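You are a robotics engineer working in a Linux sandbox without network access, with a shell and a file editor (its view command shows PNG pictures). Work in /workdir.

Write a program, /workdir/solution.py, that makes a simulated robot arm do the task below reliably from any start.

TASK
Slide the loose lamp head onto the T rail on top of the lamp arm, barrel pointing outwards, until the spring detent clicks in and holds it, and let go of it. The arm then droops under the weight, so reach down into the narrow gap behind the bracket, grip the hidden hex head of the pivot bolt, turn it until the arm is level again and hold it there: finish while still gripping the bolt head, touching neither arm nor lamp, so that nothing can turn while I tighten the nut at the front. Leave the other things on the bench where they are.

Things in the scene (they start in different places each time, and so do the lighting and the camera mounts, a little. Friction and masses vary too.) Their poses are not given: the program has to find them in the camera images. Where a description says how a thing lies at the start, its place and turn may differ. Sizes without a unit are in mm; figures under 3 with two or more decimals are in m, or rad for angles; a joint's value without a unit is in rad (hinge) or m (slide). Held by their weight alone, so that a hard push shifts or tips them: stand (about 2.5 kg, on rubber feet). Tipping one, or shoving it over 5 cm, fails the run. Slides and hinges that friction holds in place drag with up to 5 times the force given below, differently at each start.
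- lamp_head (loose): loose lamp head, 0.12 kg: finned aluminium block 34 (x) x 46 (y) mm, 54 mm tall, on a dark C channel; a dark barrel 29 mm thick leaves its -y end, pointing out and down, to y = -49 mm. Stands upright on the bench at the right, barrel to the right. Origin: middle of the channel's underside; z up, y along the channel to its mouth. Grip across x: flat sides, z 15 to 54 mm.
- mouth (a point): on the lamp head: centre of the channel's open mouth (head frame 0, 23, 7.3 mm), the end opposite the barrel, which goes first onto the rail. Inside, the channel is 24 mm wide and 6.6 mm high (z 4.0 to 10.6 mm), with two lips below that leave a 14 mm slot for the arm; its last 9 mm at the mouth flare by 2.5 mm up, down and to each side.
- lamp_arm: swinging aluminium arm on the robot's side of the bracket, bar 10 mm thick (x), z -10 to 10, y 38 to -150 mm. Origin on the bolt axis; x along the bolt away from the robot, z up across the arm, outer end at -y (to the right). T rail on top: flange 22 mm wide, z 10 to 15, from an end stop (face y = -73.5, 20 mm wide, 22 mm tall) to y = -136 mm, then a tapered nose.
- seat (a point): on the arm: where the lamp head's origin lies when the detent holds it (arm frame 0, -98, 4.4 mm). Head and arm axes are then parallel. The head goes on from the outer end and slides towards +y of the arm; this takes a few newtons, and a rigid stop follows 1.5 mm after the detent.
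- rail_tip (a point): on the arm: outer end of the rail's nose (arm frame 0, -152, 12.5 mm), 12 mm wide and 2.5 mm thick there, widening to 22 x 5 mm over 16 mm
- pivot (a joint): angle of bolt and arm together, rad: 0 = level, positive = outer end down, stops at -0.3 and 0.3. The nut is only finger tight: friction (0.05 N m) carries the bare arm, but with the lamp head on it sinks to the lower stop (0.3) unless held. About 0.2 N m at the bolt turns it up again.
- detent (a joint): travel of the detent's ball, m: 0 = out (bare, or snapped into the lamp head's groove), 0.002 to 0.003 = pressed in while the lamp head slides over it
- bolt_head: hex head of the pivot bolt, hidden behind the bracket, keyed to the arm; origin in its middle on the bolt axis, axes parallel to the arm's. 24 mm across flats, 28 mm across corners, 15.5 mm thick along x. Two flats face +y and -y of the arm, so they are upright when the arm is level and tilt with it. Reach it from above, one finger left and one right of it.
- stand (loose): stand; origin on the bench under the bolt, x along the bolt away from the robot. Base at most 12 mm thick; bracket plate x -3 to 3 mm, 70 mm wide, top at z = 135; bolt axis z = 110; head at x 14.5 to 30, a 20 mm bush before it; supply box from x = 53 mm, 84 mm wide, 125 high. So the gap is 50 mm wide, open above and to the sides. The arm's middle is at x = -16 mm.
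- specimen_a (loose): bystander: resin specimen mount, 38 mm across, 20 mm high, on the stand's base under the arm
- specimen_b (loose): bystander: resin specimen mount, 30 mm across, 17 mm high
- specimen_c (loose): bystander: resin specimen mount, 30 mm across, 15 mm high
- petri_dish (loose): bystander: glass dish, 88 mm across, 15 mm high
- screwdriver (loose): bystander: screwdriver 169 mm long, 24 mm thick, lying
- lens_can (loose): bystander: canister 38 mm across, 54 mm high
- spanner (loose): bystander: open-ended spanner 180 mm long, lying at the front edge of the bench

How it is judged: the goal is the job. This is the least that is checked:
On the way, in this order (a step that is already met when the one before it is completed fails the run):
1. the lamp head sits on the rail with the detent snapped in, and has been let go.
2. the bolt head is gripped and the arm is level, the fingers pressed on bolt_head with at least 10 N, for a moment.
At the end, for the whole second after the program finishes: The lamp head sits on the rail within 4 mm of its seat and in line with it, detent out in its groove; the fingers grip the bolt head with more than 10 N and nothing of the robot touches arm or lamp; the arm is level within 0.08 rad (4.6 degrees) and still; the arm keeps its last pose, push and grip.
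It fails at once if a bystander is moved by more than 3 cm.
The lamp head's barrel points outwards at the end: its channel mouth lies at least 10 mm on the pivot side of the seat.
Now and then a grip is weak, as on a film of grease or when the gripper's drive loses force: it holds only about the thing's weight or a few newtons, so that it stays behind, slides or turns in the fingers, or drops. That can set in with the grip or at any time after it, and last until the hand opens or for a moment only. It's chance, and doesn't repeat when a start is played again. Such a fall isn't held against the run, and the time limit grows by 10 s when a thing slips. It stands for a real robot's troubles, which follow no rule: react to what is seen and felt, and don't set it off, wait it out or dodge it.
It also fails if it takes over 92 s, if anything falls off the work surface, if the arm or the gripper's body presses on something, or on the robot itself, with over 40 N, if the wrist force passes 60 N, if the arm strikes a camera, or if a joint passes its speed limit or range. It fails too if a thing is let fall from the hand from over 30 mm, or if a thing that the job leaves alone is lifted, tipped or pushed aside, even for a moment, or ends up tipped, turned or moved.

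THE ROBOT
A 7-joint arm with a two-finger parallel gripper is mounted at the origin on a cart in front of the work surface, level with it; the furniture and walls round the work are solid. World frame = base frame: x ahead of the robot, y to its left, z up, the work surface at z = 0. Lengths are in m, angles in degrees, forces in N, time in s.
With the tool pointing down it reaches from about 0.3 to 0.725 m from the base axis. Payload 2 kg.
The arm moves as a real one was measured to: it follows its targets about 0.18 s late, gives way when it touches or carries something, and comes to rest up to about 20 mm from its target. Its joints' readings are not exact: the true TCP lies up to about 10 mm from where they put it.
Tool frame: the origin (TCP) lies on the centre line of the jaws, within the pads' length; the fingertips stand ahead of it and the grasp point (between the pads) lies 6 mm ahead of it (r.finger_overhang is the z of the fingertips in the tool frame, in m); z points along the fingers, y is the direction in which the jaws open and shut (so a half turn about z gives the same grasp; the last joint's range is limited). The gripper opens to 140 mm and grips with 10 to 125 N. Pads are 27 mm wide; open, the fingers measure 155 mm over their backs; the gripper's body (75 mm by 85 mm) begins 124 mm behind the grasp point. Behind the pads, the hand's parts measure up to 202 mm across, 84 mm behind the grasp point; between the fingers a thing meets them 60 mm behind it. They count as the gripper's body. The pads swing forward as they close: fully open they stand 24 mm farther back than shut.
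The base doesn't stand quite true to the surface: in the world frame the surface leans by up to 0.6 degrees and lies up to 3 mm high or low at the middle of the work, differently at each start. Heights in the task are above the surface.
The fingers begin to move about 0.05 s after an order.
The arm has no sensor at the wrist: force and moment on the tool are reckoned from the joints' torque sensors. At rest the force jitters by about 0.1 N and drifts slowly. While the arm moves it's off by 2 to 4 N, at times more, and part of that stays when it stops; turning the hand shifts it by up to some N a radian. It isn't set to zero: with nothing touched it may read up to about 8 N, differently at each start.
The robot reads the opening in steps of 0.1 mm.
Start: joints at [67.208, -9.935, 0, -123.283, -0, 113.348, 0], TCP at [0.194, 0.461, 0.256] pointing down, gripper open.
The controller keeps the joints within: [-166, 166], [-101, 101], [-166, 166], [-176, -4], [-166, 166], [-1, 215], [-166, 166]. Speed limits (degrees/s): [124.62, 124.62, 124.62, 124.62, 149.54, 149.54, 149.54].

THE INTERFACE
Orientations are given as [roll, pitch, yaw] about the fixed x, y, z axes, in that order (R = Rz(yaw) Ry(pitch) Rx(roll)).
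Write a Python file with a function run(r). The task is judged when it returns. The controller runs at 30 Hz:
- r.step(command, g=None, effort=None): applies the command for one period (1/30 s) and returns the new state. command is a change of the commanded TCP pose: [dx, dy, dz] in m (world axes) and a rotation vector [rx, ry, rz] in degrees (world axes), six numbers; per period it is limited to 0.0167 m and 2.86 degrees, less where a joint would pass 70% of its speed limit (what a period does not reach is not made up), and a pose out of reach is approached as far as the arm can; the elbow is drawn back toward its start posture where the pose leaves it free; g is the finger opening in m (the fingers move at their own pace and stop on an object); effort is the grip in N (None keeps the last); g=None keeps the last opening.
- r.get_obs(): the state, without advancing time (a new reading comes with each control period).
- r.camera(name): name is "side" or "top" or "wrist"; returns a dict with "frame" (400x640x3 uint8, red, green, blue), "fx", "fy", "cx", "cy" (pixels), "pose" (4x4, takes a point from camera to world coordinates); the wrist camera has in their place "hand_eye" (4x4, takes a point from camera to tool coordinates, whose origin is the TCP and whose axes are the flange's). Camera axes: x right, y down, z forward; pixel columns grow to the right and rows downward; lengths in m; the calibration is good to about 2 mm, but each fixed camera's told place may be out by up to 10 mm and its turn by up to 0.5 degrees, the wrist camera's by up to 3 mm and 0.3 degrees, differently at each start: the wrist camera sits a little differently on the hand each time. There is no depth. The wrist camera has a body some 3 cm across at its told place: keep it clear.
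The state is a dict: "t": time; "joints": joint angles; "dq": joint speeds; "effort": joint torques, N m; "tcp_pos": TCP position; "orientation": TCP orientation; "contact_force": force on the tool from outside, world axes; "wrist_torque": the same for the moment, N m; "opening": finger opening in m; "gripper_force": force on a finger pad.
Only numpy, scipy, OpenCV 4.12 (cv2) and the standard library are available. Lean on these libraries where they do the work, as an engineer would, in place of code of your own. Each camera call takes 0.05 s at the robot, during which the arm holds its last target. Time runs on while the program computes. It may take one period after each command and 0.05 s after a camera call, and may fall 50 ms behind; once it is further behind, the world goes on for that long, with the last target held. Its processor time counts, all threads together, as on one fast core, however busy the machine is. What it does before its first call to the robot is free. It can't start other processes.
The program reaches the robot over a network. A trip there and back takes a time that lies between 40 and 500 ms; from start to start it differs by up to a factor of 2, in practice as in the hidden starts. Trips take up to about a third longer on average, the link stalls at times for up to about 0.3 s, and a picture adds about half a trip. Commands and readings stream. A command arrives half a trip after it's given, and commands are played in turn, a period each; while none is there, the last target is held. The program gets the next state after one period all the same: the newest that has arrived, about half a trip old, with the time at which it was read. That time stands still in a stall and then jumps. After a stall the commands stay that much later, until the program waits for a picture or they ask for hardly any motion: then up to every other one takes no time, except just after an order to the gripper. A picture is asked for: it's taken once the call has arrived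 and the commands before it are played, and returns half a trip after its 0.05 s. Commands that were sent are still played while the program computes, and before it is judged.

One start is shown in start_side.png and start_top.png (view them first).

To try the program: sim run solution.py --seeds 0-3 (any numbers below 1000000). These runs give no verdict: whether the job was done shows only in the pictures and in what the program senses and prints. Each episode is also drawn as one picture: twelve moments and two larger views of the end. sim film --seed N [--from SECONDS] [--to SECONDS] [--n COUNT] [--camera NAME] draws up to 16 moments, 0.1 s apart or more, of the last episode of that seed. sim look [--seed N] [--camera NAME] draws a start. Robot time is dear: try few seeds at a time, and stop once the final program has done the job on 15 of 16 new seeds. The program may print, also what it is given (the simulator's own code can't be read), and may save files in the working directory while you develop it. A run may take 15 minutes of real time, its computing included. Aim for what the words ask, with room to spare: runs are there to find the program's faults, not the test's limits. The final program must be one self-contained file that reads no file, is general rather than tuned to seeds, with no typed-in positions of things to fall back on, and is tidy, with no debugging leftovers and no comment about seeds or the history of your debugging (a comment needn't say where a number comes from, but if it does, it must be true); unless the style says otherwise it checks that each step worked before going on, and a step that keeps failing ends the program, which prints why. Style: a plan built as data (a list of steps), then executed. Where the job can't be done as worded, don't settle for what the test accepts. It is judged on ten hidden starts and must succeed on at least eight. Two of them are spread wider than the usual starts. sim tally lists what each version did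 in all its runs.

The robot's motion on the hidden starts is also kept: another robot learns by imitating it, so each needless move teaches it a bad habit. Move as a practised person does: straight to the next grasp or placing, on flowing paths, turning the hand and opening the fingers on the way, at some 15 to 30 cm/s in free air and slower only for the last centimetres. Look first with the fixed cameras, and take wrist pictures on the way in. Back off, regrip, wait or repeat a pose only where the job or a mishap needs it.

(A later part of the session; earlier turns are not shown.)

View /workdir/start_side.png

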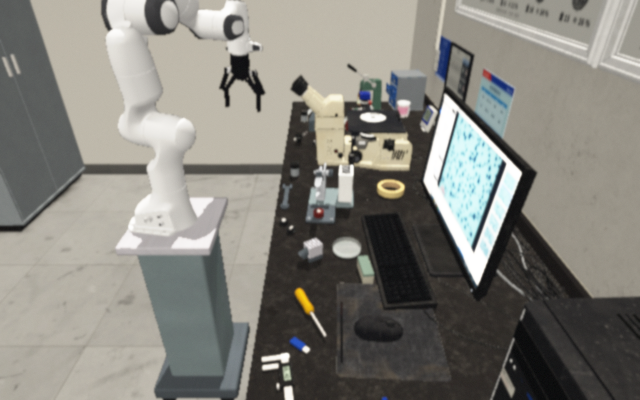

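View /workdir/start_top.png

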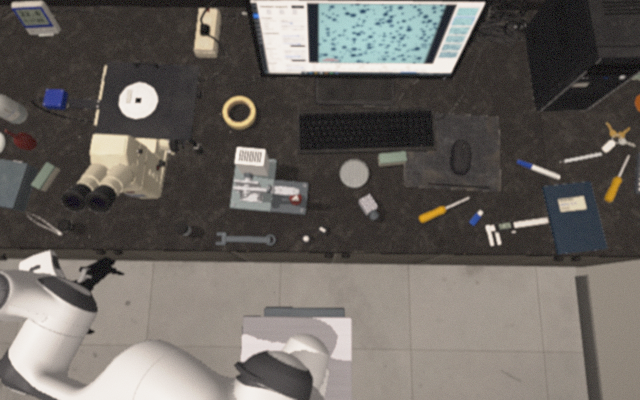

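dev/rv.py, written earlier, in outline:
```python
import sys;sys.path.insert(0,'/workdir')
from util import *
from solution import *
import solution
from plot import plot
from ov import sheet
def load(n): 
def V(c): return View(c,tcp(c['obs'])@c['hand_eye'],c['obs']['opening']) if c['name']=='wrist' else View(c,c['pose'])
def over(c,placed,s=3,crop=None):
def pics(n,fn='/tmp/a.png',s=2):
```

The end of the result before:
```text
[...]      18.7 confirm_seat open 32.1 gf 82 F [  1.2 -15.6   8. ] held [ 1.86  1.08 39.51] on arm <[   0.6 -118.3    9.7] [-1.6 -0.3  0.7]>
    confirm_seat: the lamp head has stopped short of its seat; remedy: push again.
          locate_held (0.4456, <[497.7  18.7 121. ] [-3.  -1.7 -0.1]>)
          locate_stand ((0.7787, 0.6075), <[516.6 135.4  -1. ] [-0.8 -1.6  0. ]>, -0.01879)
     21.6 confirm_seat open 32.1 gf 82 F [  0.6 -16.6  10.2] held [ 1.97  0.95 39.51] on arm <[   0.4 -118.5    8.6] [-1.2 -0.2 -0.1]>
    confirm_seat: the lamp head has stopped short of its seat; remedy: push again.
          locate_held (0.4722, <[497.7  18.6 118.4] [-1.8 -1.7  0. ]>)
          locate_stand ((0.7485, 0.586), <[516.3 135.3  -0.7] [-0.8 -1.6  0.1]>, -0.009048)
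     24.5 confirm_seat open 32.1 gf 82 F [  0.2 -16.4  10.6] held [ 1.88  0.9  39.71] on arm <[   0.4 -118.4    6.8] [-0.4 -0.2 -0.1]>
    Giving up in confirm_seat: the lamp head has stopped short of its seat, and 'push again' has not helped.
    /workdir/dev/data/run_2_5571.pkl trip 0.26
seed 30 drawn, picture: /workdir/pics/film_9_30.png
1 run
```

```bash
cd /workdir/dev; python3 - <<'E'
from rv import *
curves('2_5836',12,27)
ims=[]
for n in ('2_5571','2_5836','2_1810','2_0818'):
    L,P,E=load(n);ims.append(over(P[1],[],4,(270,140,420,300)))
L,P,E=load('2_5571');ims.append(over(P[2],[],4,(270,160,420,320)))
L,P,E=load('2_1810');c=P[5];j=c['post'];A=j['stand']@arm_pose(j['pivot']);ims.append(over(c,[(ARM,A),(HEAD,A@rigid((0,-.099,.0044)))],3,(130,100,400,300)))
sheet(ims,'/tmp/a.png',3)
E
```

View /tmp/a.png

View /workdir/pics/film_8_1.png

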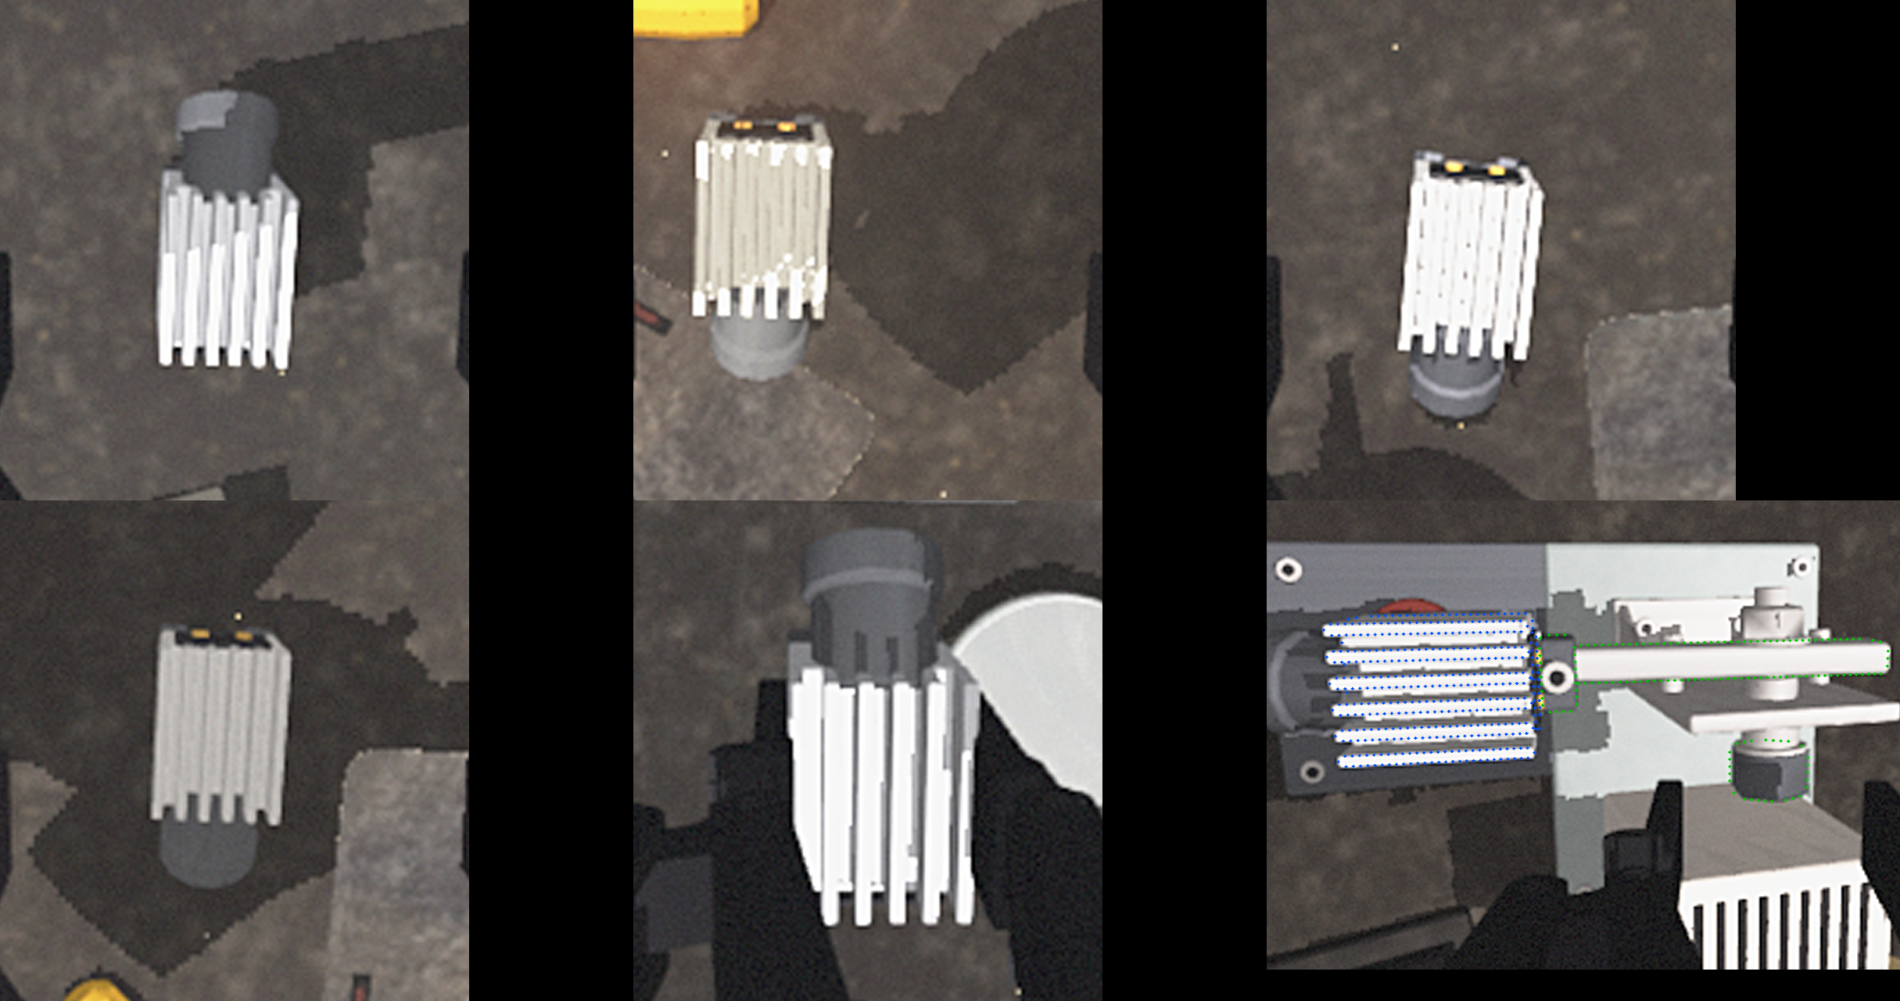

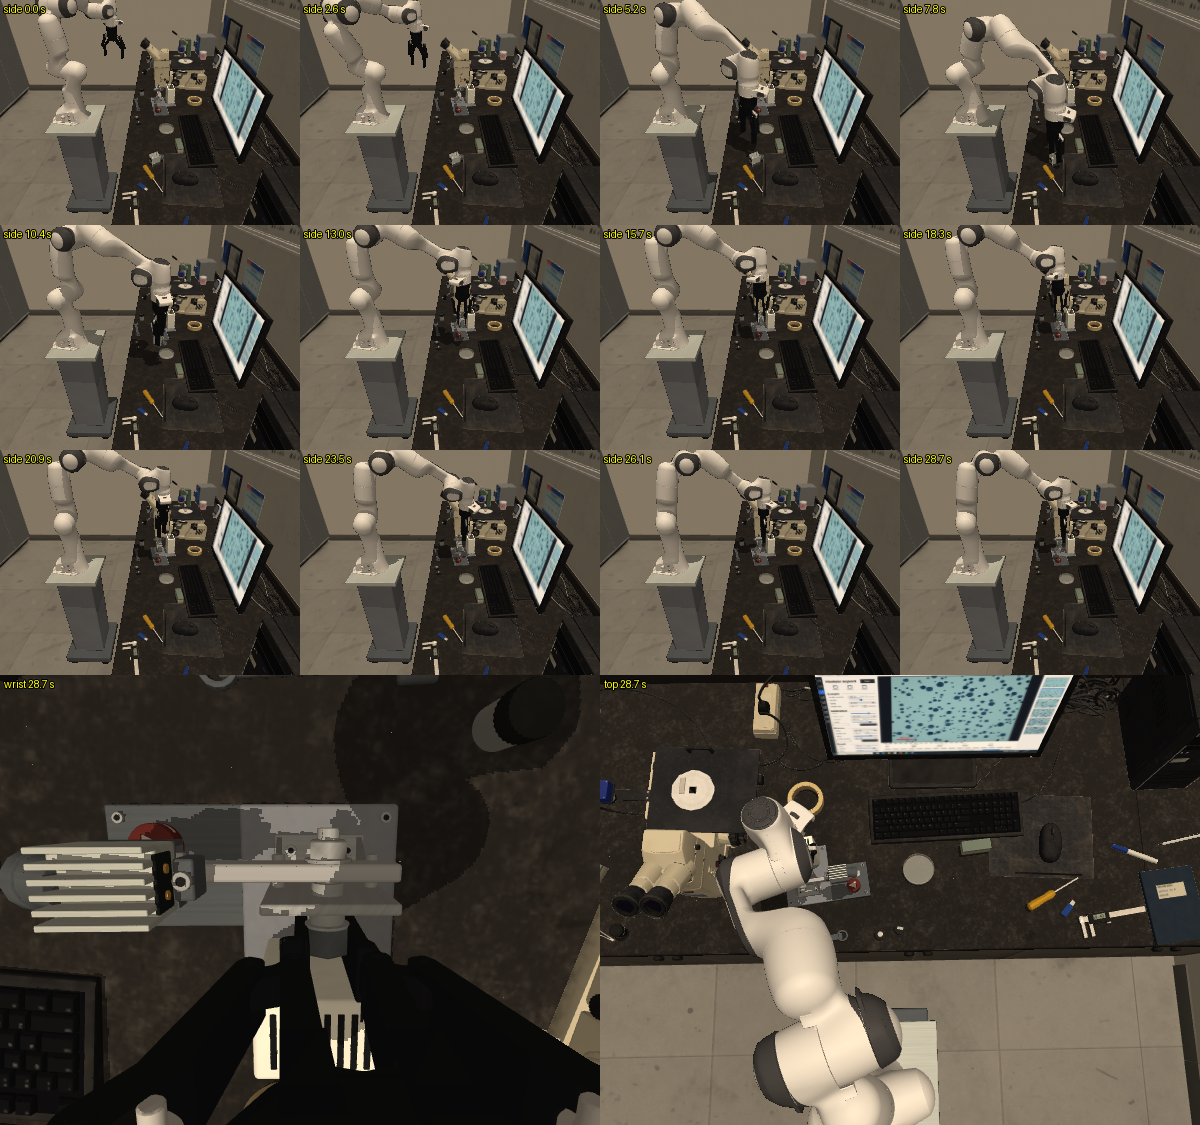

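```bash
cd /workdir/dev; python3 - <<'E'
from rv import *
rows=[]
for n in ('1_8868','2_5836','2_1810','2_0818','2_5571'):
    L,P,E=load(n);c=[c for c in P if c['step'] in('line_up','line up')][0];j=c['post'];Ai=np.linalg.inv(j['stand']@arm_pose(j['pivot']))
    S=[l for l in L[c['n']:c['n']+125]];me=np.array([(Ai@tcp(l['s'])@j['held'])[:3,3]*1e3 for l in S]);F=np.array([Ai[:3,:3]@(l['s']['contact_force']-c['obs']['contact_force']) for l in S])
    y=me[:,1]/10;rows+=[(n+' x,z-5.2',[(y,me[:,0]),(y,me[:,2]-5.2)]),('F',[(y,F[:,i]) for i in range(3)])]
    c=P[1];v=V(c);H=c['post']['head'];f=c['frame'].astype(int);g=(f[...,0]-f[...,2]);
    for sx in(-1,1):
        u,w=v.project(apply(H,np.array([sx*.0063,.025,.0345])));u0,w0=int(u),int(w);p=g[w0-3:w0+5,u0-3:u0+5];k=np.unravel_index(p.argmax(),p.shape);print(n,p.max(),k[1]-3+u0-u,k[0]-3+w0-w)
plot(rows,'/tmp/b.png',H=140)
E
```

View /tmp/b.png

```text
1_8868 125 -0.6199676387210502 -0.053077927581824724
1_8868 134 0.5894820208541205 -0.14932372691745854
2_5836 155 0.399438234098227 0.7239488098325069
2_5836 153 0.5347756449061194 0.13143854431424984
2_1810 157 2.0690213715673167 1.5606374999693742
2_1810 157 -2.3438636289459396 0.4160817011361644
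2_0818 120 0.7836582231165039 -0.21046698019372911
2_0818 117 0.27539701709736164 0.1373203262088225
2_5571 2 1.920243729742083 -3.962075388629472
2_5571 1 0.5733155944524242 -1.5620524071287605
```

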